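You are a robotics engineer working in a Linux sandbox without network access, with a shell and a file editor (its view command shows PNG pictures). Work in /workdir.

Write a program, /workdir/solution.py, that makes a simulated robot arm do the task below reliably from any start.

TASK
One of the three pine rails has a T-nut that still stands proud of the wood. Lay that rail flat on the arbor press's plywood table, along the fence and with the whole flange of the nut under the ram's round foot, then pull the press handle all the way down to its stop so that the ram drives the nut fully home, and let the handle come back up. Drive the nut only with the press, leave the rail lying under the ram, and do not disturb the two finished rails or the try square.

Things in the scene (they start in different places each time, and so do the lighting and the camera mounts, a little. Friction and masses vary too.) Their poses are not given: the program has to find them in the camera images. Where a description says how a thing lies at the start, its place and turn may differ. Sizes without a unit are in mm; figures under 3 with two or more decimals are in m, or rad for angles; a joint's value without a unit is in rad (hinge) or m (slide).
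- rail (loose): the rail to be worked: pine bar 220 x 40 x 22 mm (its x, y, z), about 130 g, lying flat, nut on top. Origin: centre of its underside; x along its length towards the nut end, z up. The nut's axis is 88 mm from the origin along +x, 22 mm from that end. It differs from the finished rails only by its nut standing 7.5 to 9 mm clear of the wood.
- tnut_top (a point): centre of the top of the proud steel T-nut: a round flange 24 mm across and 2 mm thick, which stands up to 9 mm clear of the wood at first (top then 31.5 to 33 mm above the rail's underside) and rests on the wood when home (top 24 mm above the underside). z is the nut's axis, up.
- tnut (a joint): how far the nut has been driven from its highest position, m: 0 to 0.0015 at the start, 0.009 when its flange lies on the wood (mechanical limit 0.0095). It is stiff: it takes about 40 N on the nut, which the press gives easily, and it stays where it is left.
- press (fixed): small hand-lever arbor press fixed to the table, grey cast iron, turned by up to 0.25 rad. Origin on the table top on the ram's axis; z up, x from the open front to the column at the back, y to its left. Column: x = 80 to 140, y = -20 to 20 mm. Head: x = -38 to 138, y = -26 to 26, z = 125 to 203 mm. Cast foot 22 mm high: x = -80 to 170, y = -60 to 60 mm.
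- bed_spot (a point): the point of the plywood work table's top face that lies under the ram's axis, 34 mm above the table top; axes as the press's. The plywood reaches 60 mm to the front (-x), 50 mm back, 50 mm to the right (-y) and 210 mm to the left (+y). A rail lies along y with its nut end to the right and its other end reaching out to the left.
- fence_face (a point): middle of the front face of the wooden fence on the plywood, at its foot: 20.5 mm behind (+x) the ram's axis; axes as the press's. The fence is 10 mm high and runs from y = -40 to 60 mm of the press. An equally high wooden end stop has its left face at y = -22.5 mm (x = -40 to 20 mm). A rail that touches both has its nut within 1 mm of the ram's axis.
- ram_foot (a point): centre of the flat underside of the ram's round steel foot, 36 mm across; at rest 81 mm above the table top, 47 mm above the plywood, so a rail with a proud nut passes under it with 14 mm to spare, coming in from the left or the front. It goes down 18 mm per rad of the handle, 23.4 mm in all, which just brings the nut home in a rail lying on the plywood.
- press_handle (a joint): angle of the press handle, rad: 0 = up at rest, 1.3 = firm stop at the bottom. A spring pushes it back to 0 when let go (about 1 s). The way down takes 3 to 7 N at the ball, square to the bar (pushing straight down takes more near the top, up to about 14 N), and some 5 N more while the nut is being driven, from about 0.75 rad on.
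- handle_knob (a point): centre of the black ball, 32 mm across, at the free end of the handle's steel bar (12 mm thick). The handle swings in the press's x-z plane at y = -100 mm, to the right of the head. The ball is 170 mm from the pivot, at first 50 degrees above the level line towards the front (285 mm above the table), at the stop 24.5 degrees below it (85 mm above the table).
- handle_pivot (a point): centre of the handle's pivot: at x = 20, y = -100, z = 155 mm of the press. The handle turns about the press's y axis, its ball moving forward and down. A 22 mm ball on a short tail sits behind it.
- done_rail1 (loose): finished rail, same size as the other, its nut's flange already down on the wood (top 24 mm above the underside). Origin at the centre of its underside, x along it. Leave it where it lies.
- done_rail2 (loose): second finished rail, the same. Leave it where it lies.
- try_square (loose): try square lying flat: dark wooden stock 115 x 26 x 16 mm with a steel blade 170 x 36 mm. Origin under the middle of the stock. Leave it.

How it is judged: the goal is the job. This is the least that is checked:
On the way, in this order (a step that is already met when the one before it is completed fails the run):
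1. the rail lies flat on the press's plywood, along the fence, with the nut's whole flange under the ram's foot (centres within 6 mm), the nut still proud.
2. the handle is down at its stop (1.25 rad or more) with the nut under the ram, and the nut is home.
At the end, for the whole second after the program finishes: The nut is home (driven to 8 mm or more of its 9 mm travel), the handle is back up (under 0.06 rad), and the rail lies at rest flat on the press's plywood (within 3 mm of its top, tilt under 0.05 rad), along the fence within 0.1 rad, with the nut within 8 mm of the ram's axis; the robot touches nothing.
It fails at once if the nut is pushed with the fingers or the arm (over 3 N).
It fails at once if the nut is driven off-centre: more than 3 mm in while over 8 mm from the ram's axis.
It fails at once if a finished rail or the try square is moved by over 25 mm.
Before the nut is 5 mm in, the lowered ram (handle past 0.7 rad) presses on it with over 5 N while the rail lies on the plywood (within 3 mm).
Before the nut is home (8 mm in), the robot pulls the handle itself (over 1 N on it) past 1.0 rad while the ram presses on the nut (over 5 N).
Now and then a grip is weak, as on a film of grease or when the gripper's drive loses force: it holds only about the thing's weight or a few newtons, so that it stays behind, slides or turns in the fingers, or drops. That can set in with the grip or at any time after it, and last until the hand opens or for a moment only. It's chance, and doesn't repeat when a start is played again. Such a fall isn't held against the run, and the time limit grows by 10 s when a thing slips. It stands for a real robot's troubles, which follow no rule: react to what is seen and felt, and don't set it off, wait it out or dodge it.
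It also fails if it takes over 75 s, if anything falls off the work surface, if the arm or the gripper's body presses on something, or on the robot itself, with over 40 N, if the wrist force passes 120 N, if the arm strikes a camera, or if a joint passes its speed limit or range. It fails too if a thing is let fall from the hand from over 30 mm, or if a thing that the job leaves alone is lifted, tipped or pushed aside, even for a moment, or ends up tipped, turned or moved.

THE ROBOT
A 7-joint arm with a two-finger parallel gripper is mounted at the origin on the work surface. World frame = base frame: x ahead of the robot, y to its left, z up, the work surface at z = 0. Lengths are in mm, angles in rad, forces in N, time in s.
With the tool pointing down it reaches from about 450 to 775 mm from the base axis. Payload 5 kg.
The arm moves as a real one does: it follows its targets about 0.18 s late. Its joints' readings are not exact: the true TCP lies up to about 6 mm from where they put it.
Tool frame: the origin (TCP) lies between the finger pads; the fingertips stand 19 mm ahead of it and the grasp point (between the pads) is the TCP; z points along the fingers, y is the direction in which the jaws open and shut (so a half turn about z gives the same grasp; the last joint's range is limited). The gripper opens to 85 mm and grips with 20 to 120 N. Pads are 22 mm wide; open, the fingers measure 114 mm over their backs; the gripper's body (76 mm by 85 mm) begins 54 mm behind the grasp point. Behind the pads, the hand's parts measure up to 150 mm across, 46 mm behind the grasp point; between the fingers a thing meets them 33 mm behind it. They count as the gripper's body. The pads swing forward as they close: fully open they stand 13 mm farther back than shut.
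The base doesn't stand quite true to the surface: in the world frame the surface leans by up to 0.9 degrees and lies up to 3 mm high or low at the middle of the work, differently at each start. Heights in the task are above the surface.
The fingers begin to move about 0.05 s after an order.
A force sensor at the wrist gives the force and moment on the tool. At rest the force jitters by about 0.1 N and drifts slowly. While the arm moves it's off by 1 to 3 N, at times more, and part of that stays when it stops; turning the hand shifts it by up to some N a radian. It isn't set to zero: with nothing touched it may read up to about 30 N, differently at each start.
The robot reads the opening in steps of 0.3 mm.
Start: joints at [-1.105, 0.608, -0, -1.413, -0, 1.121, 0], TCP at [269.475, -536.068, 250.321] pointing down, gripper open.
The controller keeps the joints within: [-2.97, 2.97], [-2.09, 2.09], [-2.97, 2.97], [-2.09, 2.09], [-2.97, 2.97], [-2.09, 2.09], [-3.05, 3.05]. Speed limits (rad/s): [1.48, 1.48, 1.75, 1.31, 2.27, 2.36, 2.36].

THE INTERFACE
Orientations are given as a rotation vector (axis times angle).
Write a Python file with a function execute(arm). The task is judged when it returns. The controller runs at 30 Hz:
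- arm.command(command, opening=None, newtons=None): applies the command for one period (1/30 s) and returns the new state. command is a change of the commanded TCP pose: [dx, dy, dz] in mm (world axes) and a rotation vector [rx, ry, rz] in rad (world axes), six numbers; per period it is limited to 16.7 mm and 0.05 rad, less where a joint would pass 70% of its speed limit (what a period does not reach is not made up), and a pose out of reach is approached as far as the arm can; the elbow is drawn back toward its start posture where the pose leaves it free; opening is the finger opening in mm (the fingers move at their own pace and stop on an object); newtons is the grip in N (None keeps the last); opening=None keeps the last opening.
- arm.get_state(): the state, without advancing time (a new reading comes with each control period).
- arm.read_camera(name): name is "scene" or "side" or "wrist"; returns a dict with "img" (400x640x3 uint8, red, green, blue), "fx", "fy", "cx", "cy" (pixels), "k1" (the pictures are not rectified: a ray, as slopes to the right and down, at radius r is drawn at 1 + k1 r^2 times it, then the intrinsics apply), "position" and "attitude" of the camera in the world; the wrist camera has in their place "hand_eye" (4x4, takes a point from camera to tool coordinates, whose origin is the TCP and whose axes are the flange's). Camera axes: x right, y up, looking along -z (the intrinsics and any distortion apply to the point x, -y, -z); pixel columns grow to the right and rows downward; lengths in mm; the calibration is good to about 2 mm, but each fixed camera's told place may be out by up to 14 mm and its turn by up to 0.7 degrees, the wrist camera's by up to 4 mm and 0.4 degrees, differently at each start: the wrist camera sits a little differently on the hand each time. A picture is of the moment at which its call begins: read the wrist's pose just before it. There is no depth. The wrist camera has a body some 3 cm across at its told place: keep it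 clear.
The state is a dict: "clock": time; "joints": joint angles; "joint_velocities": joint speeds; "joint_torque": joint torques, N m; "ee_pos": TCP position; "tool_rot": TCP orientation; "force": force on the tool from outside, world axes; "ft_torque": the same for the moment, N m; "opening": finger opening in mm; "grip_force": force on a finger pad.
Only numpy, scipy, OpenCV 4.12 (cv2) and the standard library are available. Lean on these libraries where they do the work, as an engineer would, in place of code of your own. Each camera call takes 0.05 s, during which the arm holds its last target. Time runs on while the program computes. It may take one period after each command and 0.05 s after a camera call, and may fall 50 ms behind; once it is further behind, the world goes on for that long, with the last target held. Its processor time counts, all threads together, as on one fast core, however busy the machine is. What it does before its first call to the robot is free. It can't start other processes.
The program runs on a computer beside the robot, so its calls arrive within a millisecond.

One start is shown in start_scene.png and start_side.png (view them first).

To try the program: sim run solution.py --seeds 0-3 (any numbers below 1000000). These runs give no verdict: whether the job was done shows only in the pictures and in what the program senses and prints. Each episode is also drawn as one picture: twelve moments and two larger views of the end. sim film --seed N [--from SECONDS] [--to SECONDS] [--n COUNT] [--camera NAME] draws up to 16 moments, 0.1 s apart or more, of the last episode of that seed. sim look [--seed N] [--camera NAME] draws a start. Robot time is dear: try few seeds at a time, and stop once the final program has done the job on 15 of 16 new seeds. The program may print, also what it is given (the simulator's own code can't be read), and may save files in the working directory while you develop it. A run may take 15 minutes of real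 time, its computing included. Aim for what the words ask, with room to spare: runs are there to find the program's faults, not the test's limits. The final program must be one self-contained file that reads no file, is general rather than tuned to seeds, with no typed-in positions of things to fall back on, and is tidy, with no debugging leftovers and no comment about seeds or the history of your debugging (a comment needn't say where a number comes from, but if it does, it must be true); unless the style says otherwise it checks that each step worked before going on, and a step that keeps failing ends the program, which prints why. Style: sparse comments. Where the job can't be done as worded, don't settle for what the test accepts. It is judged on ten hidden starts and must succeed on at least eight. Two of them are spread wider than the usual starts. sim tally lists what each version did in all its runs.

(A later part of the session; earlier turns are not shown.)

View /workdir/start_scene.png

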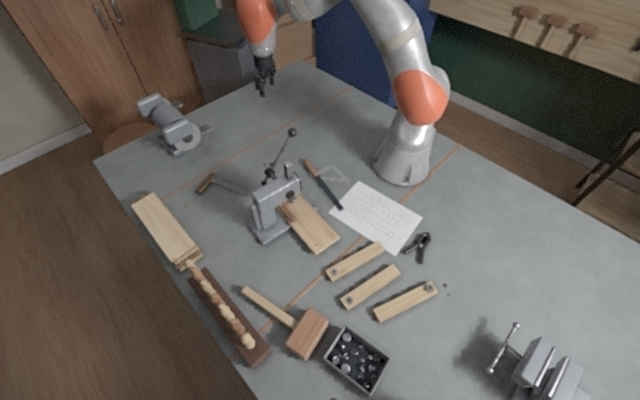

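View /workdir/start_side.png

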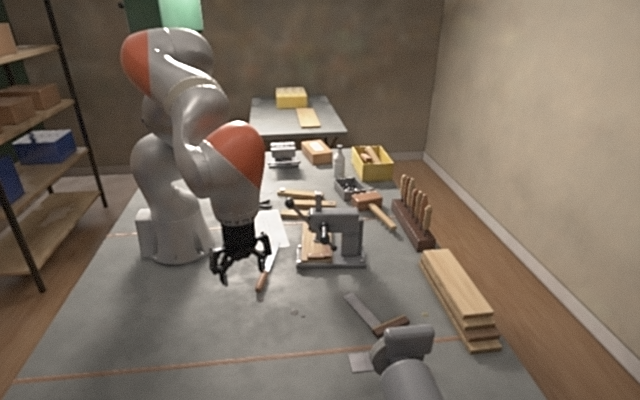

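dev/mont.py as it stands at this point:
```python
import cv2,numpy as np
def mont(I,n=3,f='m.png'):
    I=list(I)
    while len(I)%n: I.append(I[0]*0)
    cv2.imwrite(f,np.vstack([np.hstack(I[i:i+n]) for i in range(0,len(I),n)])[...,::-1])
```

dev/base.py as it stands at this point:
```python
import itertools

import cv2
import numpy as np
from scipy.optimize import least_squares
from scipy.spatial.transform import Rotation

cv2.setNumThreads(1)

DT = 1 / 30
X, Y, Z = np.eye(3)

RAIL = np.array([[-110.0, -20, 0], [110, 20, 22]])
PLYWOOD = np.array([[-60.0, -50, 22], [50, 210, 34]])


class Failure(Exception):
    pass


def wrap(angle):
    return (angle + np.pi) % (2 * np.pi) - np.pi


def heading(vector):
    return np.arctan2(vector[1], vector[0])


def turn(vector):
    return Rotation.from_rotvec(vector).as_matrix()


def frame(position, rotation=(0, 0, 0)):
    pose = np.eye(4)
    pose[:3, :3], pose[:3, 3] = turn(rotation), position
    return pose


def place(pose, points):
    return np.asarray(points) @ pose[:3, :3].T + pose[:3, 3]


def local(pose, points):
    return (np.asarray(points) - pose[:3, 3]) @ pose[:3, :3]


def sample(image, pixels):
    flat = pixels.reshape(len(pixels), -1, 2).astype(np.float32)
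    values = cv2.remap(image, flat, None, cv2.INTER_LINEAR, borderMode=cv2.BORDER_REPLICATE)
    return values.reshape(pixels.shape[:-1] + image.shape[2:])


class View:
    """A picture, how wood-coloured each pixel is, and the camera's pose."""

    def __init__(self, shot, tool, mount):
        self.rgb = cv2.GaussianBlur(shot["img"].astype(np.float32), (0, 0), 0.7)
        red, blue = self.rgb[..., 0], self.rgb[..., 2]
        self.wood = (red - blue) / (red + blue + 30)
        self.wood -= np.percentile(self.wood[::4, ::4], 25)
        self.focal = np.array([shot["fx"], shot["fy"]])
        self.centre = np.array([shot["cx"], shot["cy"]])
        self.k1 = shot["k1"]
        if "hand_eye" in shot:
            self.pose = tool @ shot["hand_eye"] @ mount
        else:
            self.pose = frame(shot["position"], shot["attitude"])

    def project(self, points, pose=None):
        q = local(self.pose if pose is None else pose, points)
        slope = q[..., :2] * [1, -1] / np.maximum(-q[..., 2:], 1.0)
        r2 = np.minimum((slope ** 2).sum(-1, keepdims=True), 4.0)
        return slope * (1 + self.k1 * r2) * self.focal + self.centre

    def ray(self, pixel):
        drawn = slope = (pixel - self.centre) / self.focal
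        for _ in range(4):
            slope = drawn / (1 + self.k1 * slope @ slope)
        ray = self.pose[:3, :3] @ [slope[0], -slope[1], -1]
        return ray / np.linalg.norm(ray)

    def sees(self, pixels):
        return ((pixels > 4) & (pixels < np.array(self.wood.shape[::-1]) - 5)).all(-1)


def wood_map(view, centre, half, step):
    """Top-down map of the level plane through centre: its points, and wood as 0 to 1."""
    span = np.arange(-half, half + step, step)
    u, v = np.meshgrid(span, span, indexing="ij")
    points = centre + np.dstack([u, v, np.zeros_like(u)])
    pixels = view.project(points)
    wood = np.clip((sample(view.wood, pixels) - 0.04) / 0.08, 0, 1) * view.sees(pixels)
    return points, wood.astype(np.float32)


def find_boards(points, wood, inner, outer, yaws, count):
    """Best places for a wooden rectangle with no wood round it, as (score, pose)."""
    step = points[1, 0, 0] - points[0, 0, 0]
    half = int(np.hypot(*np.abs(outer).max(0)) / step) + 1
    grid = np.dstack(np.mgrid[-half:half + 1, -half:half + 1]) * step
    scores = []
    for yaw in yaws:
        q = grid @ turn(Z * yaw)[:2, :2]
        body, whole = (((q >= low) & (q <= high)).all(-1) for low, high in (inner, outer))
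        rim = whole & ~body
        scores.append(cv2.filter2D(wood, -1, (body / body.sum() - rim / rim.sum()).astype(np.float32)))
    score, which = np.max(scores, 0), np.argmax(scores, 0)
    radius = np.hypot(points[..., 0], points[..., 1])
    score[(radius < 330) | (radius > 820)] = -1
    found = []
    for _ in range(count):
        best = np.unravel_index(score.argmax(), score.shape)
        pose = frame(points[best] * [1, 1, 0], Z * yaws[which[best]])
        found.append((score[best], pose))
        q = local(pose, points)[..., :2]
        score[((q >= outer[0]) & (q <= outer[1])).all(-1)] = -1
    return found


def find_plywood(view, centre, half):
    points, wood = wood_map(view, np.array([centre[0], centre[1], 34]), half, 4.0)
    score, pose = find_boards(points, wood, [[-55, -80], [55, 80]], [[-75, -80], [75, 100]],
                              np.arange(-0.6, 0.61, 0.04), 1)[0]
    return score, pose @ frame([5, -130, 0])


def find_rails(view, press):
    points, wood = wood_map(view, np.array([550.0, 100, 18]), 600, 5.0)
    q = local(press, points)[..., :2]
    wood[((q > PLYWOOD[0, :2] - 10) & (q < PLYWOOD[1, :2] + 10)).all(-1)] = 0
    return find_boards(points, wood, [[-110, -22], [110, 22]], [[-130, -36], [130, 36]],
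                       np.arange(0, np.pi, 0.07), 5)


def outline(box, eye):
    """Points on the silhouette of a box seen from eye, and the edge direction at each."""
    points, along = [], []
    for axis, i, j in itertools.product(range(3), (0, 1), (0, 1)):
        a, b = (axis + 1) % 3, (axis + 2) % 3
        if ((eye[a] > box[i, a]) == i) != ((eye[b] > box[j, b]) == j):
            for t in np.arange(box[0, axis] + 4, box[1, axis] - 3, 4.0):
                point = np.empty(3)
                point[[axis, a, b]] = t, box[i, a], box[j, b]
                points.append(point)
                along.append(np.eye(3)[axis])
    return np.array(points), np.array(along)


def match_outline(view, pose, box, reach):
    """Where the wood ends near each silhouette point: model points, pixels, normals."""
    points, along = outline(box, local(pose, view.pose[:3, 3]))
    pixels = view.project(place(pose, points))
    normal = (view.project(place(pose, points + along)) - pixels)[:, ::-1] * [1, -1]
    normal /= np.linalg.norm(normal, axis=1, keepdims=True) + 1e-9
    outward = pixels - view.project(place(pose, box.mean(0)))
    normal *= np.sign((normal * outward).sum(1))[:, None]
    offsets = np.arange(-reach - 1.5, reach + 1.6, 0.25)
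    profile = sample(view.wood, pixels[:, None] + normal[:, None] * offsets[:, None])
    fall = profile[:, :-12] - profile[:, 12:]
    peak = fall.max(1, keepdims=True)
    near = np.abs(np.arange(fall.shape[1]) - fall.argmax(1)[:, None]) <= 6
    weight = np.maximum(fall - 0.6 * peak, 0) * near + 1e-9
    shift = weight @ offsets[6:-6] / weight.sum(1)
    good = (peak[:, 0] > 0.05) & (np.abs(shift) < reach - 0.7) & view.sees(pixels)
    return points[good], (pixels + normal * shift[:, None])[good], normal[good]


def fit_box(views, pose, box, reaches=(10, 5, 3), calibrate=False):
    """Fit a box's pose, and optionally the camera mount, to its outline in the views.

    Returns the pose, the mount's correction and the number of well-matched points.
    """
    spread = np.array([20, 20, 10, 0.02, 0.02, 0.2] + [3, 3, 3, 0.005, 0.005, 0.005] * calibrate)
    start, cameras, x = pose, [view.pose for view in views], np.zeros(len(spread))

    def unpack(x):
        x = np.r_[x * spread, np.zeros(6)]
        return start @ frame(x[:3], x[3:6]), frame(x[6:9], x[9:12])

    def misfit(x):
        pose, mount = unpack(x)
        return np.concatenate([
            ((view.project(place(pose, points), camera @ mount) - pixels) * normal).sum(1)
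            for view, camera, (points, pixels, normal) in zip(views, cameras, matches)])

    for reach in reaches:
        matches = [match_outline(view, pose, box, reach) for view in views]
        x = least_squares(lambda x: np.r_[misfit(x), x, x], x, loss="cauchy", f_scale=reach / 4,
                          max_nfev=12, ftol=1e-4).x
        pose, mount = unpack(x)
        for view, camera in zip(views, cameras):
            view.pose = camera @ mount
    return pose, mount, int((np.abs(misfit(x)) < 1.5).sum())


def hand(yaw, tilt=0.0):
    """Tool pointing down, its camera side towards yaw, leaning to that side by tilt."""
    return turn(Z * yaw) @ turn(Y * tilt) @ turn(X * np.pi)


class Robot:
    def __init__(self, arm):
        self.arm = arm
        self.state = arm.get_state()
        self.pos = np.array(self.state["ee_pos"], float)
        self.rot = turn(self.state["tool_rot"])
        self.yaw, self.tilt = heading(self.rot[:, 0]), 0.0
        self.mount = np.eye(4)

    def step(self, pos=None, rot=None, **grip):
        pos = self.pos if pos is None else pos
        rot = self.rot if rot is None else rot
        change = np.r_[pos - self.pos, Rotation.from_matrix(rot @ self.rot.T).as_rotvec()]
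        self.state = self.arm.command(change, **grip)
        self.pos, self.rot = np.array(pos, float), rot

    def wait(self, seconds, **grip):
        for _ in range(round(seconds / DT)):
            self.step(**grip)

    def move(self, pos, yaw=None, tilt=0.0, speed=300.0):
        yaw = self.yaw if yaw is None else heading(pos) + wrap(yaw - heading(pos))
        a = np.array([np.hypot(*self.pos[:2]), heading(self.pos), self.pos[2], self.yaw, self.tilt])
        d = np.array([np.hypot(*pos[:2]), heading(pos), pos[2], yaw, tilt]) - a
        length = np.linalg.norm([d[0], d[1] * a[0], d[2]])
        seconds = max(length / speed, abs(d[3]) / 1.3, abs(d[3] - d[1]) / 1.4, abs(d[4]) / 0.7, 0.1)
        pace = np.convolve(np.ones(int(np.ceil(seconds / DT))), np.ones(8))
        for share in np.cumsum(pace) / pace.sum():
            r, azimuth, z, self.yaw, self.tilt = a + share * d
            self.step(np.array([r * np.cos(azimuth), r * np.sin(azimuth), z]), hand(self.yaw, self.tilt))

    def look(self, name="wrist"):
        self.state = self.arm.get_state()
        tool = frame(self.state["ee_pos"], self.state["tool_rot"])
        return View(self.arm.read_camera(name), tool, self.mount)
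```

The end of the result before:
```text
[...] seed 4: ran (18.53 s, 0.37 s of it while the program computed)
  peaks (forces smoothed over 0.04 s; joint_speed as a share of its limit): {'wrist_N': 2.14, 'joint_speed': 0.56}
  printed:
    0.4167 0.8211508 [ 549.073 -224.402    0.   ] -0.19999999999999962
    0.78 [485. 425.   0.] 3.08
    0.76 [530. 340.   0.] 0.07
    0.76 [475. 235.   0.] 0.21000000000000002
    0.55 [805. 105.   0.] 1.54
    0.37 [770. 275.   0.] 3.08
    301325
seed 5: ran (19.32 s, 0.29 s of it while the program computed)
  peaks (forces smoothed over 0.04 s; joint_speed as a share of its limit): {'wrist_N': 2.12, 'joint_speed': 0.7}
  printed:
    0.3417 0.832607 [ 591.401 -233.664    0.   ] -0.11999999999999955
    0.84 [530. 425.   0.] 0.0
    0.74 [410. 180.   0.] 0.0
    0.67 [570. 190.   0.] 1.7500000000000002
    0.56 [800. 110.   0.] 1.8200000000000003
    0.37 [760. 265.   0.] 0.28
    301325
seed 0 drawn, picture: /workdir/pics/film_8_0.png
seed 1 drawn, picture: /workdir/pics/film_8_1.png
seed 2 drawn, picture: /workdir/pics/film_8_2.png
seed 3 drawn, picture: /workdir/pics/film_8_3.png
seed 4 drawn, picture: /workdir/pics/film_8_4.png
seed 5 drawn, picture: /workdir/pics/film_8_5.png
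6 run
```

```bash
cd /workdir; cat > dev/t3.py <<'E'
import sys,pickle,time;sys.path.insert(0,'dev')
from mont import *
from base import *
np.set_printoptions(precision=3,suppress=True)
o=pickle.load(open('data/p3_301325.pkl','rb'))
print(o[1][2]['hand_eye'])
V=[View(c,frame(s['ee_pos'],s['tool_rot']),np.eye(4)) for n,s,c in o]
sc,P=find_plywood(V[0],[550,0],400)
sc,P=find_plywood(V[3],place(P,[0,130,0]),160)
P,M,n=fit_box(V[2:6],P,PLYWOOD,(14,8,4,3),True);print(P,M,n)
def draw(v,P,box):
    im=np.ascontiguousarray(v.rgb.astype('u1'))
    for p in v.project(place(P,outline(box,local(P,v.pose[:3,3]))[0])): cv2.circle(im,tuple(np.clip(np.round(p),-999,9999).astype(int)),0,(255,0,0))
    return im
for v in V[2:6]:
    a,b,c=match_outline(v,P,PLYWOOD,3); r=((v.project(place(P,a))-b)*c).sum(1);print(len(r),np.median(r),r.std())
    for ax,val in((0,-60),(0,50),(1,210),(1,-50)):
        m=a[:,ax]==val
        if m.sum(): print('   ',ax,val,m.sum(),np.median(r[m]).round(2),r[m].std().round(2))
v=V[3];T=frame(o[3][1]['ee_pos'],o[3][1]['tool_rot'])
S=6
im=np.median([x[2]['img'] for x in o[1:6]],0)
im=cv2.resize((255*(im/255.)**.6).astype('u1'),None,fx=S,fy=S,interpolation=cv2.INTER_CUBIC)
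for sy in(-1,1):
  Q=np.array([[11,42.7*sy,-31],[11,42.7*sy,6],[-11,42.7*sy,6],[-11,42.7*sy,-31],[11,42.7*sy,-31],[11,42.7*sy,6],[11,50*sy,6]])
  p=v.project(place(T,Q))
  cv2.polylines(im,[((p+.5)*S).astype('i4')],False,(255,0,0),1)
  p=v.project(place(T,Q),v.pose@np.linalg.inv(M))
  cv2.polylines(im,[((p+.5)*S).astype('i4')],False,(0,0,255),1)
mont([np.hstack([im[240*S:370*S,140*S:250*S],im[240*S:370*S,390*S:500*S]])],1,'m2.png')
mont([draw(v,P,PLYWOOD) for v in V[2:6]]+[x[2]['img'] for x in o[6:]])
E
python3 dev/t3.py
```

View /workdir/m.png

View /workdir/m2.png

```text
[[  -0.001    0.953    0.303   77.231]
 [   1.       0.001    0.       4.431]
 [  -0.       0.303   -0.953 -124.064]
 [   0.       0.       0.       1.   ]]
[[   0.979    0.202    0.034  549.074]
 [  -0.202    0.979    0.002 -232.62 ]
 [  -0.033   -0.009    0.999    4.041]
 [   0.       0.       0.       1.   ]] [[ 1.     0.001 -0.004 -1.297]
 [-0.001  1.    -0.    -1.153]
 [ 0.004  0.     1.    -0.633]
 [ 0.     0.     0.     1.   ]] 565
127 -0.17763709694814675 0.3552566784577005
    0 -60 55 -0.16 0.31
    0 50 46 -0.46 0.37
    1 210 26 -0.01 0.36
143 -0.3227396724680908 0.42188679980470367
    0 -60 57 -0.35 0.32
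    0 50 60 -0.35 0.5
    1 210 28 0.17 0.4
169 -0.23169933043229934 0.4932244826003056
    0 -60 64 -0.35 0.35
    0 50 64 -0.24 0.41
    1 210 26 -0.01 0.18
    1 -50 15 0.42 0.89
127 0.4610124561419775 0.4149355742199585
    0 -60 48 0.75 0.4
    0 50 53 0.36 0.31
    1 210 27 0.01 0.16
```

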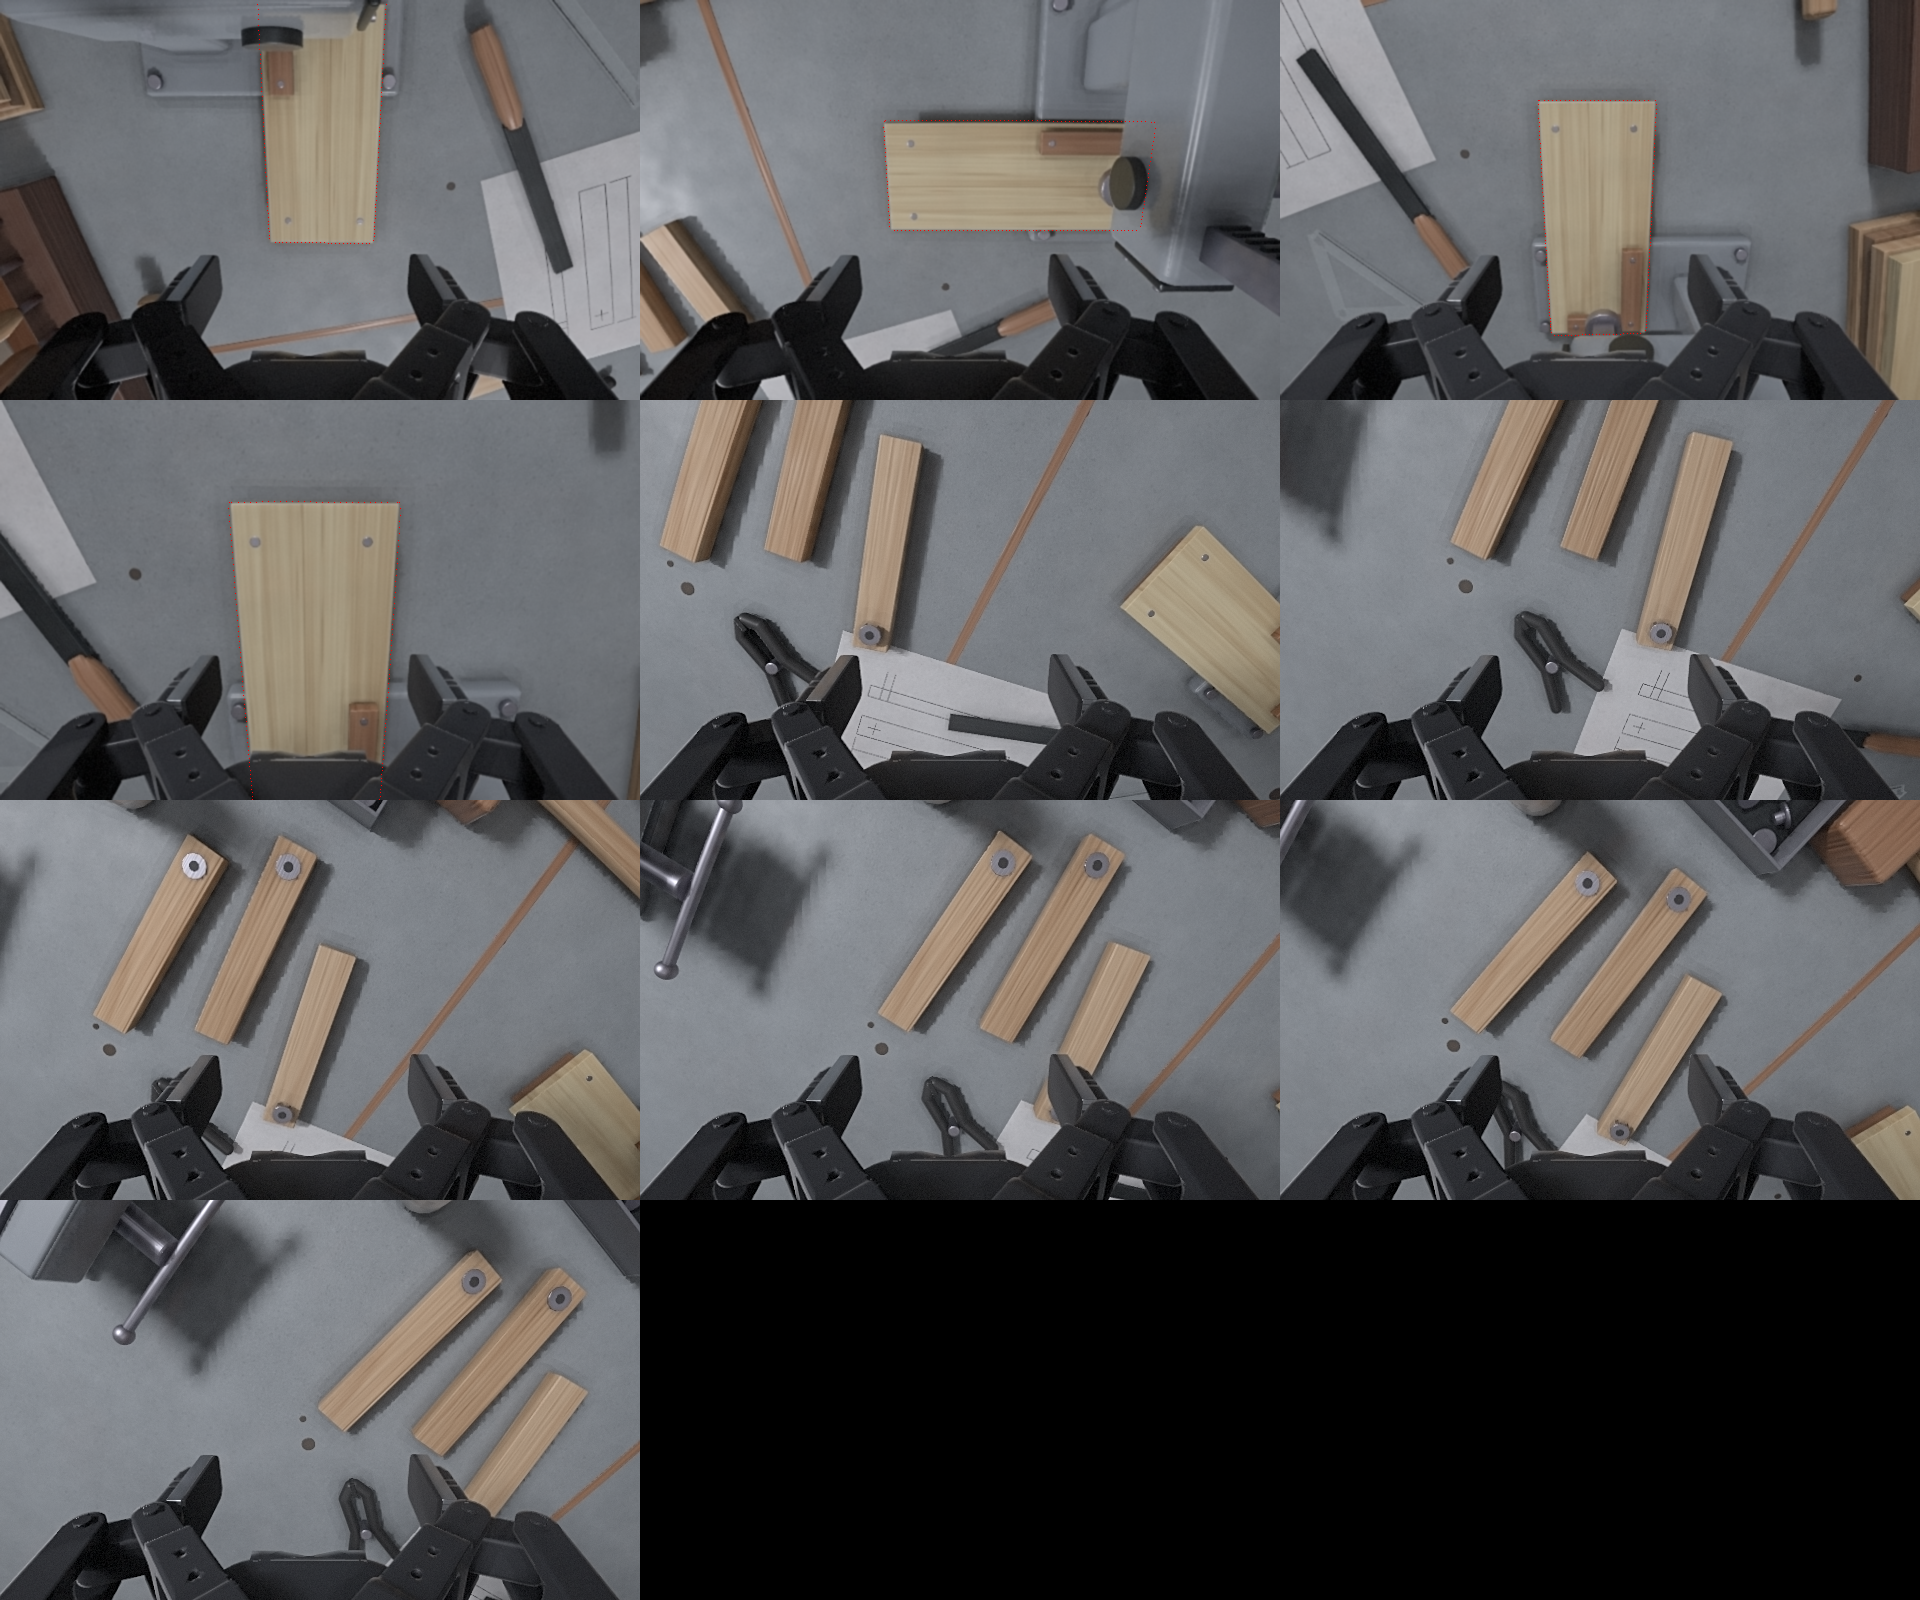

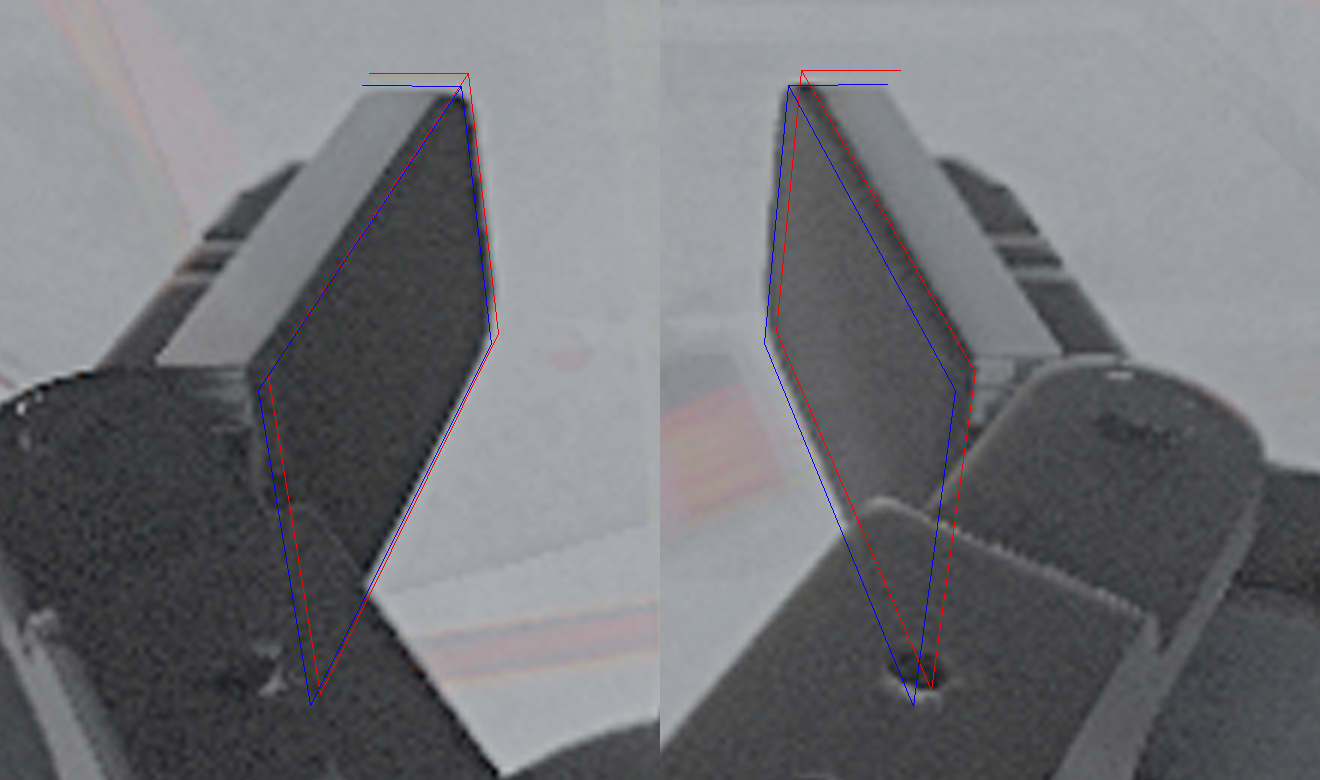

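```bash
cd /workdir; cat > solution.py <<'E'
"""Lay the rail with the proud T-nut in the arbor press and drive the nut home."""
import itertools

import cv2
import numpy as np
from scipy.optimize import least_squares
from scipy.spatial.transform import Rotation

cv2.setNumThreads(1)

DT = 1 / 30
X, Y, Z = np.eye(3)

# Boxes as (low corner, high corner), in the rail's, the press's and the tool's frame.
RAIL = np.array([[-110.0, -20, 0], [110, 20, 22]])
PLYWOOD = np.array([[-60.0, -50, 22], [50, 210, 34]])
OPEN_PADS = np.array([[[-11.0, 42.7, -20], [11, 50, 6]], [[-11.0, -50, -20], [11, -42.7, 6]]])

BED = 34.0
NUT_X, NUT_HOME, NUT_PROUD = 88.0, 24.0, 32.3
PIVOT = np.array([20.0, -100, 155])
HANDLE_LENGTH, HANDLE_REST, HANDLE_STOP = 170.0, np.radians(50), 1.3

GRIP = np.array([2.0, 0, 22])
RAIL_OPENING = 58.0
CARRY_HEIGHT = 52.0
SURVEY_HEIGHT = 230.0
OVER_PRESS = 345.0
WRIST_RANGE = 3.02


class Failure(Exception):
    """The job cannot go on."""


class Setback(Exception):
    """A step went wrong and may be tried again."""


def wrap(angle):
    return (angle + np.pi) % (2 * np.pi) - np.pi


def heading(vector):
    return np.arctan2(vector[1], vector[0])


def turn(vector):
    return Rotation.from_rotvec(vector).as_matrix()


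def frame(position, rotation=(0, 0, 0)):
    pose = np.eye(4)
    pose[:3, :3], pose[:3, 3] = turn(rotation), position
    return pose


def place(pose, points):
    return np.asarray(points) @ pose[:3, :3].T + pose[:3, 3]


def local(pose, points):
    return (np.asarray(points) - pose[:3, 3]) @ pose[:3, :3]


def sample(image, pixels):
    flat = pixels.reshape(len(pixels), -1, 2).astype(np.float32)
    values = cv2.remap(image, flat, None, cv2.INTER_LINEAR, borderMode=cv2.BORDER_REPLICATE)
    return values.reshape(pixels.shape[:-1])


class View:
    """A picture, as log brightness and as woodiness of colour, with the camera's pose."""

    def __init__(self, shot, tool, mount):
        rgb = cv2.GaussianBlur(shot["img"].astype(np.float32), (0, 0), 0.7)
        red, green, blue = cv2.split(rgb)
        self.light = np.log(red + green + blue + 30)
        self.wood = (red - blue) / (red + blue + 30)
        self.wood -= np.percentile(self.wood[::4, ::4], 25)
        self.focal = np.array([shot["fx"], shot["fy"]])
        self.centre = np.array([shot["cx"], shot["cy"]])
        self.k1 = shot["k1"]
        self.tool = tool
        if "hand_eye" in shot:
            self.pose = tool @ shot["hand_eye"] @ mount
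        else:
            self.pose = frame(shot["position"], shot["attitude"])

    @property
    def eye(self):
        return self.pose[:3, 3]

    def project(self, points, pose=None):
        q = local(self.pose if pose is None else pose, points)
        slope = q[..., :2] * [1, -1] / np.maximum(-q[..., 2:], 1.0)
        r2 = np.minimum(slope[..., :1] ** 2 + slope[..., 1:] ** 2, 4.0)
        return slope * (1 + self.k1 * r2) * self.focal + self.centre

    def sees(self, pixels):
        return ((pixels > 4) & (pixels < np.array(self.wood.shape[::-1]) - 5)).all(-1)


def level_grid(centre, half, step):
    return centre + np.dstack(np.mgrid[-half:half + step:step, -half:half + step:step, 0:1][..., 0])


def wood_map(view, points):
    pixels = view.project(points)
    wood = np.clip((sample(view.wood, pixels) - 0.04) / 0.08, 0, 1) * view.sees(pixels)
    return wood.astype(np.float32)


def contrast(image, body, rim):
    return cv2.filter2D(image, -1, (body / body.sum() - rim / rim.sum()).astype(np.float32))


def find_boards(points, wood, inner, outer, yaws, count):
    """Best places for a wooden rectangle with no wood round it, as (score, pose)."""
    step = points[1, 0, 0] - points[0, 0, 0]
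    half = int(np.hypot(*np.abs(outer).max(0)) / step) + 1
    grid = np.dstack(np.mgrid[-half:half + 1, -half:half + 1]) * step
    scores = []
    for yaw in yaws:
        q = grid @ turn(Z * yaw)[:2, :2]
        body, whole = (((q >= low) & (q <= high)).all(-1) for low, high in (inner, outer))
        scores.append(contrast(wood, body, whole & ~body))
    score, which = np.max(scores, 0), np.argmax(scores, 0)
    radius = np.hypot(points[..., 0], points[..., 1])
    score[(radius < 330) | (radius > 830)] = -1
    found = []
    for _ in range(count):
        best = np.unravel_index(score.argmax(), score.shape)
        pose = frame(points[best] * [1, 1, 0], Z * yaws[which[best]])
        found.append((score[best], pose))
        q = local(pose, points)[..., :2]
        score[((q >= outer[0]) & (q <= outer[1])).all(-1)] = -1
    return found


def find_press(view, centre, half):
    """Rough pose of the press, from the free end of its plywood."""
    points = level_grid(np.array([centre[0], centre[1], BED]), half, 5.0)
    score, pose = find_boards(points, wood_map(view, points), [[-55, -80], [55, 80]],
                              [[-75, -80], [75, 100]], np.arange(-0.6, 0.61, 0.04), 1)[0]
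    if score < 0.5:
        raise Failure("the press's plywood is not to be seen")
    return pose @ frame([5, -130, 0])


def find_rails(view, press):
    """Rough centres of the things on the table that look most like rails."""
    points = level_grid(np.array([500.0, 150, 18]), 550, 5.0)
    wood = wood_map(view, points)
    q = local(press, points)[..., :2]
    wood[((q > PLYWOOD[0, :2] - 10) & (q < PLYWOOD[1, :2] + 10)).all(-1)] = 0
    found = find_boards(points, wood, [[-110, -22], [110, 22]], [[-130, -36], [130, 36]],
                        np.arange(0, np.pi, 0.08), 5)
    return [pose[:3, 3] for score, pose in found if score > 0.4]


def outline(box, eye):
    """Points on the silhouette of a box seen from eye, and the edge's direction at each."""
    points, along = [], []
    for axis, i, j in itertools.product(range(3), (0, 1), (0, 1)):
        a, b = (axis + 1) % 3, (axis + 2) % 3
        if ((eye[a] > box[i, a]) == i) != ((eye[b] > box[j, b]) == j):
            for t in np.arange(box[0, axis] + 3, box[1, axis] - 2, 4.0):
                point = np.empty(3)
                point[[axis, a, b]] = t, box[i, a], box[j, b]
                points.append(point)
                along.append(np.eye(3)[axis])
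    return np.array(points), np.array(along)


def match_outline(view, image, pose, box, reach):
    """Where the image falls off near each silhouette point: points, pixels, outward normals."""
    points, along = outline(box, local(pose, view.eye))
    pixels = view.project(place(pose, points))
    normal = (view.project(place(pose, points + along)) - pixels)[:, ::-1] * [1, -1]
    normal /= np.linalg.norm(normal, axis=1, keepdims=True) + 1e-9
    outward = pixels - view.project(place(pose, box.mean(0)))
    normal *= np.sign((normal * outward).sum(1))[:, None]
    offsets = np.arange(-reach - 1.5, reach + 1.6, 0.25)
    profile = sample(image, pixels[:, None] + normal[:, None] * offsets[:, None])
    fall = profile[:, :-12] - profile[:, 12:]
    peak = fall.max(1, keepdims=True)
    near = np.abs(np.arange(fall.shape[1]) - fall.argmax(1)[:, None]) <= 6
    weight = (np.maximum(fall - 0.6 * peak, 0) + 1e-9) * near
    shift = weight @ offsets[6:-6] / weight.sum(1)
    good = (peak[:, 0] > 0.05) & (np.abs(shift) < reach - 0.7) & view.sees(pixels)
    return points[good], (pixels + normal * shift[:, None])[good], normal[good]


def fit_box(views, pose, box, reaches, tilt=0.01, calibrate=False):
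    """Fit a wooden box to its outline; with calibrate, also the camera's mount, aided by the pads.

    Returns the pose, the mount's correction and the number of points that match well.
    """
    # Unknowns: the box's shift and turn, the edges' blur in pixels, the mount's shift and turn.
    spread = np.array([30, 30, 15, min(tilt, 0.03), tilt, 0.3, 0.5] + [3, 3, 3, 0.004, 0.004, 0.004] * calibrate)
    start, cameras, x = pose, [view.pose for view in views], np.zeros(len(spread))
    dark = -np.median([view.light for view in views], 0) if calibrate else None

    def unpack(x):
        x = np.r_[x * spread, np.zeros(6)]
        return start @ frame(x[:3], x[3:6]), x[6], frame(x[7:10], x[10:13])

    def misfit(x):
        pose, blur, mount = unpack(x)
        errors = [((view.project(place(pose, points), camera @ mount) - pixels) * normal).sum(1) + blur
                  for view, camera, (points, pixels, normal) in zip(views, cameras, edges)]
        errors += [((views[0].project(place(views[0].tool, points), cameras[0] @ mount) - pixels) * normal).sum(1)
                   for points, pixels, normal in pads]
        return np.concatenate(errors)

    for reach in reaches:
        edges = [match_outline(view, view.wood, pose, box, reach) for view in views]
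        pads = [match_outline(views[0], dark, views[0].tool, pad, reach) for pad in OPEN_PADS if calibrate]
        for _ in range(2):
            weight = 0.5 / np.hypot(1, misfit(x) / (reach / 4))
            x = least_squares(lambda x: np.r_[weight * misfit(x), x], x, method="lm", max_nfev=2 * len(x) + 2).x
        pose, _, mount = unpack(x)
        for view, camera in zip(views, cameras):
            view.pose = camera @ mount
    return pose, mount, int((np.abs(misfit(x)) < 1.5).sum())


def radii(half, step):
    return np.linalg.norm(level_grid(np.zeros(3), half, step), axis=-1)


def spot_nuts(view, centre, half, count):
    """Rays to the bare round patches in wood that have a dark hole in the middle."""
    points = level_grid(centre, half, 1.5)
    r = radii(18, 1.5)
    score = contrast(wood_map(view, points), (r > 13.5) & (r < 18), r < 10.5)
    rays = []
    for _ in range(count):
        best = np.unravel_index(score.argmax(), score.shape)
        if score[best] < 0.45:
            break
        score[np.linalg.norm(points - points[best], axis=-1) < 22] = 0
        patch, r = level_grid(points[best], 16, 0.4), radii(10, 0.4)
        hole = contrast(sample(view.light, view.project(patch)), (r > 5.5) & (r < 9.5), r < 4.5)
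        hole[radii(16, 0.4) > 6] = -1
        if hole.max() > 0.1:
            ray = patch[np.unravel_index(hole.argmax(), hole.shape)] - view.eye
            rays.append(ray / np.linalg.norm(ray))
    return rays


def find_nuts(views, centre, half, count):
    """Tops of the nuts that both views show."""
    nuts = []
    for a, b in itertools.product(*(spot_nuts(view, centre, half, count) for view in views)):
        s, t = np.linalg.lstsq(np.c_[a, -b], views[1].eye - views[0].eye, rcond=None)[0]
        p, q = views[0].eye + s * a, views[1].eye + t * b
        if np.linalg.norm(p - q) < 4 and 10 < p[2] < 105:
            nuts.append((p + q) / 2)
    return nuts


def rail_from_nut(views, nut):
    """Pose of the rail that carries the nut, and how well its outline matches."""
    yaws = np.arange(0, 2 * np.pi, 0.02)
    back = np.arange(-10, 196, 6.0)
    along = np.c_[np.cos(yaws), np.sin(yaws), 0 * yaws][:, None, None]
    side = np.cross(Z, along)
    points = nut - Z * 12 - along * back[:, None, None] + side * np.array([-30, -14, 14, 30])[:, None]
    wood = sum(wood_map(view, points) for view in views)
    yaw = yaws[(wood @ [-1, 2, 2, -1]).sum(1).argmax()]
    pose = frame(nut, Z * yaw) @ frame([-NUT_X, 0, -28])
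    pose, _, matched = fit_box(views, pose, RAIL, (10, 5, 3))
    return pose, matched


def hand(yaw, tilt=0.0):
    """Tool pointing down, its camera side towards yaw, leaning to that side by tilt."""
    return turn(Z * yaw) @ turn(Y * tilt) @ turn(X * np.pi)


class Robot:
    """Keeps track of the commanded pose, and moves, feels and looks."""

    def __init__(self, arm):
        self.arm = arm
        self.state = arm.get_state()
        self.pos = np.array(self.state["ee_pos"], float)
        self.rot = turn(self.state["tool_rot"])
        self.yaw, self.tilt = heading(self.rot[:, 0]), 0.0
        self.mount = np.eye(4)
        self.tare = np.array(self.state["force"])

    @property
    def force(self):
        return self.state["force"] - self.tare

    def step(self, pos=None, rot=None, **grip):
        pos = self.pos if pos is None else pos
        rot = self.rot if rot is None else rot
        change = np.r_[pos - self.pos, Rotation.from_matrix(rot @ self.rot.T).as_rotvec()]
        self.state = self.arm.command(change, **grip)
        self.pos, self.rot = np.array(pos, float), rot

    def wait(self, seconds, **grip):
        for _ in range(round(seconds / DT)):
            self.step(**grip)

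    def rest(self):
        for count in range(25):
            self.step()
            if count > 2 and np.abs(self.state["joint_velocities"]).max() < 0.012:
                break

    def zero_force(self):
        readings = []
        for _ in range(3):
            self.step()
            readings.append(self.state["force"])
        self.tare = np.mean(readings, 0)

    def sweep(self, pos, yaw=None, tilt=0.0, speed=380.0, watch=None):
        """Move smoothly round the base, the wrist staying within its range."""
        twist = self.yaw - heading(pos) if yaw is None else wrap(yaw - heading(pos))
        yaw = heading(pos) + np.clip(twist, -WRIST_RANGE, WRIST_RANGE)
        a = np.array([np.hypot(*self.pos[:2]), heading(self.pos), self.pos[2], self.yaw, self.tilt])
        d = np.array([np.hypot(*pos[:2]), heading(pos), pos[2], yaw, tilt]) - a
        seconds = max(np.linalg.norm([d[0], d[1] * a[0], d[2]]) / speed, np.hypot(d[0], d[2]) / 280,
                      np.hypot(d[3], 2 * d[4]) / 1.4, abs(d[3] - d[1]) / 1.45, 0.1)
        pace = np.convolve(np.ones(int(np.ceil(seconds / DT))), np.ones(7))
        for share in np.cumsum(pace) / pace.sum():
            r, azimuth, z, self.yaw, self.tilt = a + share * d
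            self.step(np.array([r * np.cos(azimuth), r * np.sin(azimuth), z]), hand(self.yaw, self.tilt))
            if watch:
                watch()

    def move(self, pos, yaw=None, tilt=0.0, speed=380.0, watch=None):
        """Sweep, come to rest, and make up what the controller's limits held back."""
        self.sweep(pos, yaw, tilt, speed, watch)
        for _ in range(3):
            self.rest()
            actual, rot = np.array(self.state["ee_pos"]), turn(self.state["tool_rot"])
            if np.linalg.norm(actual - pos) < 1.0 and np.linalg.norm(rot - self.rot) < 0.01:
                return
            goal, (self.pos, self.rot) = self.rot, (actual, rot)
            change = Rotation.from_matrix(goal @ rot.T).as_rotvec()
            steps = int(max(np.linalg.norm(pos - actual) / 4, np.linalg.norm(change) / 0.02)) + 2
            for share in np.linspace(0, 1, steps + 1)[1:]:
                self.step(actual + share * (pos - actual), turn(share * change) @ rot)

    def push(self, direction, distance, speed, limit, watch=None):
        """Go straight until something resists with limit newtons; True if it did."""
        start = self.pos
        steps = int(np.ceil(distance / speed / DT))
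        for count in range(1, steps + 7):
            self.step(start + direction * distance * min(count / steps, 1))
            if -self.force @ direction > limit:
                self.step(self.pos + direction * ((self.state["ee_pos"] - self.pos) @ direction))
                return True
            if watch:
                watch()
        return False

    def fingers(self, opening, newtons=None):
        """Open or close, and return the opening at which the fingers stop."""
        readings = []
        while len(readings) < 7 or (np.ptp(readings[-4:]) > 0.35 and len(readings) < 50):
            self.step(opening=opening, newtons=newtons)
            readings.append(self.state["opening"])
        return readings[-1]

    def look(self, name="wrist"):
        self.state = self.arm.get_state()
        tool = frame(self.state["ee_pos"], self.state["tool_rot"])
        return View(self.arm.read_camera(name), tool, self.mount)


class Job:
    def __init__(self, arm):
        self.robot = Robot(arm)
        self.press = None

    def at(self, x, y, z):
        return place(self.press, [x, y, z])

    def axis(self, direction):
        return self.press[:3, :3] @ direction

    def say(self, text):
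        print(f"{self.robot.state['clock']:5.1f} s  {text}")

    def run(self):
        scene = self.robot.look("scene")
        self.press = find_press(scene, [550, -100], 450)
        places = find_rails(scene, self.press)
        self.measure_press()
        rail = self.find_proud_rail(places)
        self.pick(rail)
        self.carry()
        self.seat()
        before = self.inspect_nut()
        self.pull_handle()
        after = self.inspect_nut()

    def measure_press(self):
        robot, yaw = self.robot, heading(self.axis(X))
        robot.sweep(robot.pos * [1, 1, 0] + Z * OVER_PRESS)
        robot.sweep(self.at(0, 130, OVER_PRESS), yaw - 0.5)
        views = []
        for height, twist in (250, -0.5), (220, 0.55), (220, np.pi / 2), (140, np.pi / 2):
            robot.move(self.at(0, 140, height), yaw + twist)
            views.append(robot.look())
        rough = find_press(views[1], self.at(0, 130, 0), 150)
        self.press, robot.mount, matched = fit_box(views, rough, PLYWOOD, (14, 8, 4, 3), calibrate=True)
        self.say(f"press {self.press[:3].round(3)} {robot.mount[:3].round(4)} {matched}")
        if matched < 250:
            raise Failure("the press's plywood does not match its model")

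    def survey(self, centre):
        """Two views of a place on the table, from either side of it."""
        robot, azimuth = self.robot, heading(centre)
        ground = frame(centre * [1, 1, 0], Z * azimuth)
        stations = [place(ground, [-20, side, SURVEY_HEIGHT]) for side in (-75, 75)]
        views = []
        for station in sorted(stations, key=lambda station: np.linalg.norm(station - robot.pos)):
            robot.move(station, azimuth)
            views.append(robot.look())
        return views

    def find_proud_rail(self, places):
        self.robot.sweep(self.at(0, 170, SURVEY_HEIGHT))
        for centre in sorted(places[:3], key=heading) + places[3:]:
            views = self.survey(centre)
            for nut in find_nuts(views, centre + Z * 28, 200, 5):
                pose, matched = rail_from_nut(views, nut)
                top = local(pose, nut)
                self.say(f"nut {nut.round(1)} {top.round(1)} {matched} rail {pose[:3,3].round(1)} {heading(pose[:,0]):.3f} {pose[2,:2].round(3)}")
                if matched > 150 and np.hypot(top[0] - NUT_X, top[1]) < 4 and 29 < top[2] < 37:
                    return pose
        raise Failure("no rail with a proud nut was found")

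    def holding_rail(self):
        if self.robot.state["opening"] < 35:
            raise Setback("the rail slipped out of the fingers")

    def pick(self, rail):
        robot = self.robot
        yaw = heading(-rail[:, 0])
        robot.step(opening=RAIL_OPENING)
        robot.move(place(rail, GRIP) + Z * 75, yaw)
        view = robot.look()
        rail2, _, m = fit_box([view], rail, RAIL, (8, 4, 3))
        self.say(f"close {local(rail, rail2[:3,3]).round(1)} {wrap(heading(rail2[:,0])-heading(rail[:,0])):.3f} {m}")
        grip = place(rail, GRIP)
        robot.move(grip + Z * 25, yaw)
        robot.zero_force()
        if robot.push(-Z, 25, 50, 6):
            raise Setback("hit")
        opening = robot.fingers(0, 80)
        self.say(f"gripped {opening} {robot.force.round(1)}")
        if not 37 < opening < 44:
            raise Setback("the fingers did not close on the rail")

    def carry(self):
        robot = self.robot
        height = CARRY_HEIGHT + GRIP[2]
        spot = self.at(-5, 172, height)
        robot.move(robot.pos + Z * CARRY_HEIGHT, speed=120, watch=self.holding_rail)
        robot.look()
        inward = np.hypot(*spot[:2]) / np.hypot(*robot.pos[:2])
        if inward < 0.9:
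            robot.sweep(robot.pos * [inward, inward, 1], watch=self.holding_rail)
        robot.sweep(spot, speed=280, watch=self.holding_rail)
        robot.move(spot, heading(self.axis(Y)), watch=self.holding_rail)
        robot.look()

    def seat(self):
        robot = self.robot
        level, seated = BED + GRIP[2], NUT_X - GRIP[0]
        robot.move(self.at(-4, 130, level + 9), watch=self.holding_rail)
        robot.zero_force()
        touched = robot.push(-Z, 16, 10, 3, self.holding_rail)
        level = local(self.press, robot.pos)[2]
        self.say(f"down {touched} {local(self.press, robot.pos).round(1)}")
        robot.step(robot.pos + Z * 1.5)
        robot.wait(0.2)
        robot.push(-self.axis(Y), 130 - seated - 5, 50, 6, self.holding_rail)
        robot.zero_force()
        touched = robot.push(self.axis(X), 9, 7, 3, self.holding_rail)
        self.say(f"fence {touched} {local(self.press, robot.pos).round(1)}")
        robot.step(robot.pos - self.axis(X) * 0.5)
        robot.wait(0.2)
        touched = robot.push(-self.axis(Y), 10, 7, 3, self.holding_rail)
        self.say(f"stop {touched} {local(self.press, robot.pos).round(1)}")
        robot.step(robot.pos + self.axis(Y) * 0.3 - Z)
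        robot.fingers(RAIL_OPENING)
        robot.sweep(robot.pos + Z * 45 + self.axis(Y) * 10)
        robot.step(opening=85)

    def inspect_nut(self):
        robot = self.robot
        views = []
        for bearing in 1.75, 1.2:
            robot.move(self.at(125 * np.cos(bearing), 125 * np.sin(bearing), 140), heading(self.axis(X)) + bearing, 0.55)
            views.append(robot.look())
        nuts = find_nuts(views, self.at(0, 0, BED + 28), 45, 3)
        self.say(f"nuts {[local(self.press, n).round(1) for n in nuts]}")

    def ball(self, angle):
        return self.at(*(PIVOT + HANDLE_LENGTH * np.array([-np.cos(HANDLE_REST - angle), 0, np.sin(HANDLE_REST - angle)])))

    def pull_handle(self):
        robot = self.robot
        robot.sweep(self.at(0, 140, OVER_PRESS), heading(self.axis(X)) + 0.8)
        robot.move(self.ball(0) + Z * (OVER_PRESS - 285), heading(self.axis(X)))
        robot.look()
        robot.step(opening=60)
        robot.move(self.ball(0), speed=150)
        robot.zero_force()
        opening = robot.fingers(0, 60)
        self.say(f"ball {opening} {robot.force.round(1)}")
        offset, angle, rate = np.zeros(3), 0.0, 0.0

        def follow(goal_rate):
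            nonlocal offset, angle, rate
            rate += np.clip(goal_rate - rate, -0.05, 0.05)
            angle += rate * DT
            tangent = (self.ball(angle + 1e-3) - self.ball(angle)) / (1e-3 * HANDLE_LENGTH)
            resistance = -robot.force @ tangent
            across = robot.force + resistance * tangent
            size = np.linalg.norm(across)
            offset = offset + across * max(size - 2, 0) / (size + 1e-9) * 0.25 * DT
            robot.step(self.ball(angle) + offset)
            self.log.append((angle, resistance, *across, *offset, robot.state["opening"], robot.state["grip_force"]))
            return resistance

        self.log = []
        while angle < 1.42:
            if follow(0.5 if angle < 1.14 else 0.07) > 24:
                break
        self.say(f"stop at {angle}")
        rate = 0
        for _ in range(8):
            follow(0)
        while angle > 0.02:
            if follow(-0.7 if angle > 0.2 else -0.2) < -6:
                break
        robot.wait(0.2)
        robot.fingers(85)
        robot.move(self.ball(0) + Z * (OVER_PRESS - 285))
        robot.look()
        robot.sweep(self.at(0, 140, OVER_PRESS), heading(self.axis(X)) + 0.8)


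def execute(arm):
    try:
        Job(arm).run()
    except Failure as reason:
        print(f"Stopped: {reason}")
E
cat > dev/harness.py <<'E'

import pickle, traceback
_execute = execute
class _Rec:
    def __init__(s, arm): s.a=arm; s.shots=[]; s.log=[]
    def get_state(s): return s.a.get_state()
    def read_camera(s,n):
        st=s.a.get_state(); c=s.a.read_camera(n); s.shots.append((n,st,c)); return c
    def command(s,c,**k):
        st=s.a.command(c,**k); s.log.append(st); return st
_jobs=[]
_init=Job.__init__
def _i(self,arm): _init(self,arm); _jobs.append(self)
Job.__init__=_i
def execute(arm):
    np.set_printoptions(suppress=True,linewidth=200)
    r=_Rec(arm)
    try: _execute(r)
    except Exception: print(traceback.format_exc())
    finally:
        j=_jobs[0]
        name='%d'%(abs(r.shots[0][1]['force']).sum()*1000)
        pickle.dump(dict(shots=r.shots,log=r.log,press=j.press,mount=j.robot.mount,extra=getattr(j,'log',None)),open('/workdir/data/r_%s.pkl'%name,'wb'))
        print('saved',name)
E
cat > dev/t4.py <<'E'
import sys,pickle,time;sys.path[:0]=['dev','.']
from solution import *
np.set_printoptions(precision=3,suppress=True)
for f,ix in (('p3_301325',range(2,6)),('p2',range(2,8))):
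  o=pickle.load(open(f'data/{f}.pkl','rb'))
  V=[View(c,frame(s['ee_pos'],s['tool_rot']),np.eye(4)) for n,s,c in o]
  t=time.time()
  P=find_press(V[0],[550,-100],450); pl=find_rails(V[0],P); print(pl,time.time()-t)
  P=find_press(V[3],place(P,[0,130,0]),150)
  P,M,n=fit_box([V[i] for i in ix],P,PLYWOOD,(14,8,4,3),calibrate=True);print(P,M,n,time.time()-t)
  for v in [V[i] for i in ix]:
    a,b,c=match_outline(v,v.wood,P,PLYWOOD,3); r=((v.project(place(P,a))-b)*c).sum(1);print(len(r),np.median(r),r.std())
  v=V[ix[0]];print(v.project(place(v.tool,[[11,-42.7,6],[11,42.7,6]])))
  if f=='p2':continue
  V=[View(c,frame(s['ee_pos'],s['tool_rot']),M) for n,s,c in o]
  for k,c in enumerate(sorted(pl[:3],key=heading)):
    t=time.time();vs=V[6+2*k:8+2*k]
    for nut in find_nuts(vs,c+Z*28,200,5):
        p,m=rail_from_nut(vs,nut);print(k,nut,local(p,nut),m,p[:3,3],p[2,:2],time.time()-t)
E
python3 dev/t4.py
```

```text
[array([485., 425.,   0.]), array([530., 340.,   0.]), array([475., 235.,   0.]), array([805., 105.,   0.])] 1.1535334587097168
[[   0.979    0.203    0.006  549.744]
 [  -0.203    0.979    0.007 -232.819]
 [  -0.005   -0.008    1.       2.862]
 [   0.       0.       0.       1.   ]] [[ 1.    -0.    -0.001 -0.274]
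 [ 0.     1.    -0.002 -1.728]
 [ 0.001  0.002  1.     1.321]
 [ 0.     0.     0.     1.   ]] 599 1.6483302116394043
129 -0.6888842593405429 0.31192490720931676
143 -0.8909070539074511 0.4228835523169445
171 -0.8497932024779351 0.4907298479021634
130 -0.6330846449080376 0.40646768581076503
[[217.697 250.318]
 [410.541 250.191]]
0 [393.86  211.68   36.074] [87.457 -0.017 31.69 ] 244 [478.559 233.105   4.135] [ 0.003 -0.005] 0.19140958786010742
1 [581.053 418.622  24.807] [88.496  0.611 25.534] 242 [492.566 422.167  -0.517] [-0.002  0.001] 0.2180924415588379
1 [627.823 342.701  25.047] [87.86   0.478 24.849] 256 [540.329 333.991   0.429] [-0.003  0.   ] 0.30232667922973633
2 [582.25  419.263  25.125] [87.013  0.944 26.397] 261 [495.238 421.605  -1.187] [-0.001 -0.007] 0.2290489673614502
2 [629.056 343.346  24.985] [87.266  1.715 25.923] 256 [542.149 333.606  -0.364] [-0.007  0.004] 0.3126797676086426
[array([485., 415.,   0.]), array([440., 110.,   0.]), array([580., 190.,   0.]), array([805., 105.,   0.])] 0.9885399341583252
[[   0.971    0.241    0.006  499.833]
 [  -0.241    0.97    -0.014 -236.857]
 [  -0.009    0.012    1.       1.936]
 [   0.       0.       0.       1.   ]] [[ 1.     0.003 -0.005 -2.713]
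 [-0.003  1.    -0.004  2.356]
 [ 0.005  0.004  1.     1.613]
 [ 0.     0.     0.     1.   ]] 868 1.6006767749786377
137 -1.1571227621895208 0.45038462664727147
176 -0.9645181869926776 0.7865193460280402
167 -0.982588997828038 1.0172232834410622
128 -0.8750177838478108 0.9771848824196671
162 -0.23898161082056296 0.7839682835057572
161 -0.7590789234670363 0.9089452772630415
[[221.841 260.31 ]
 [414.33  259.453]]
```

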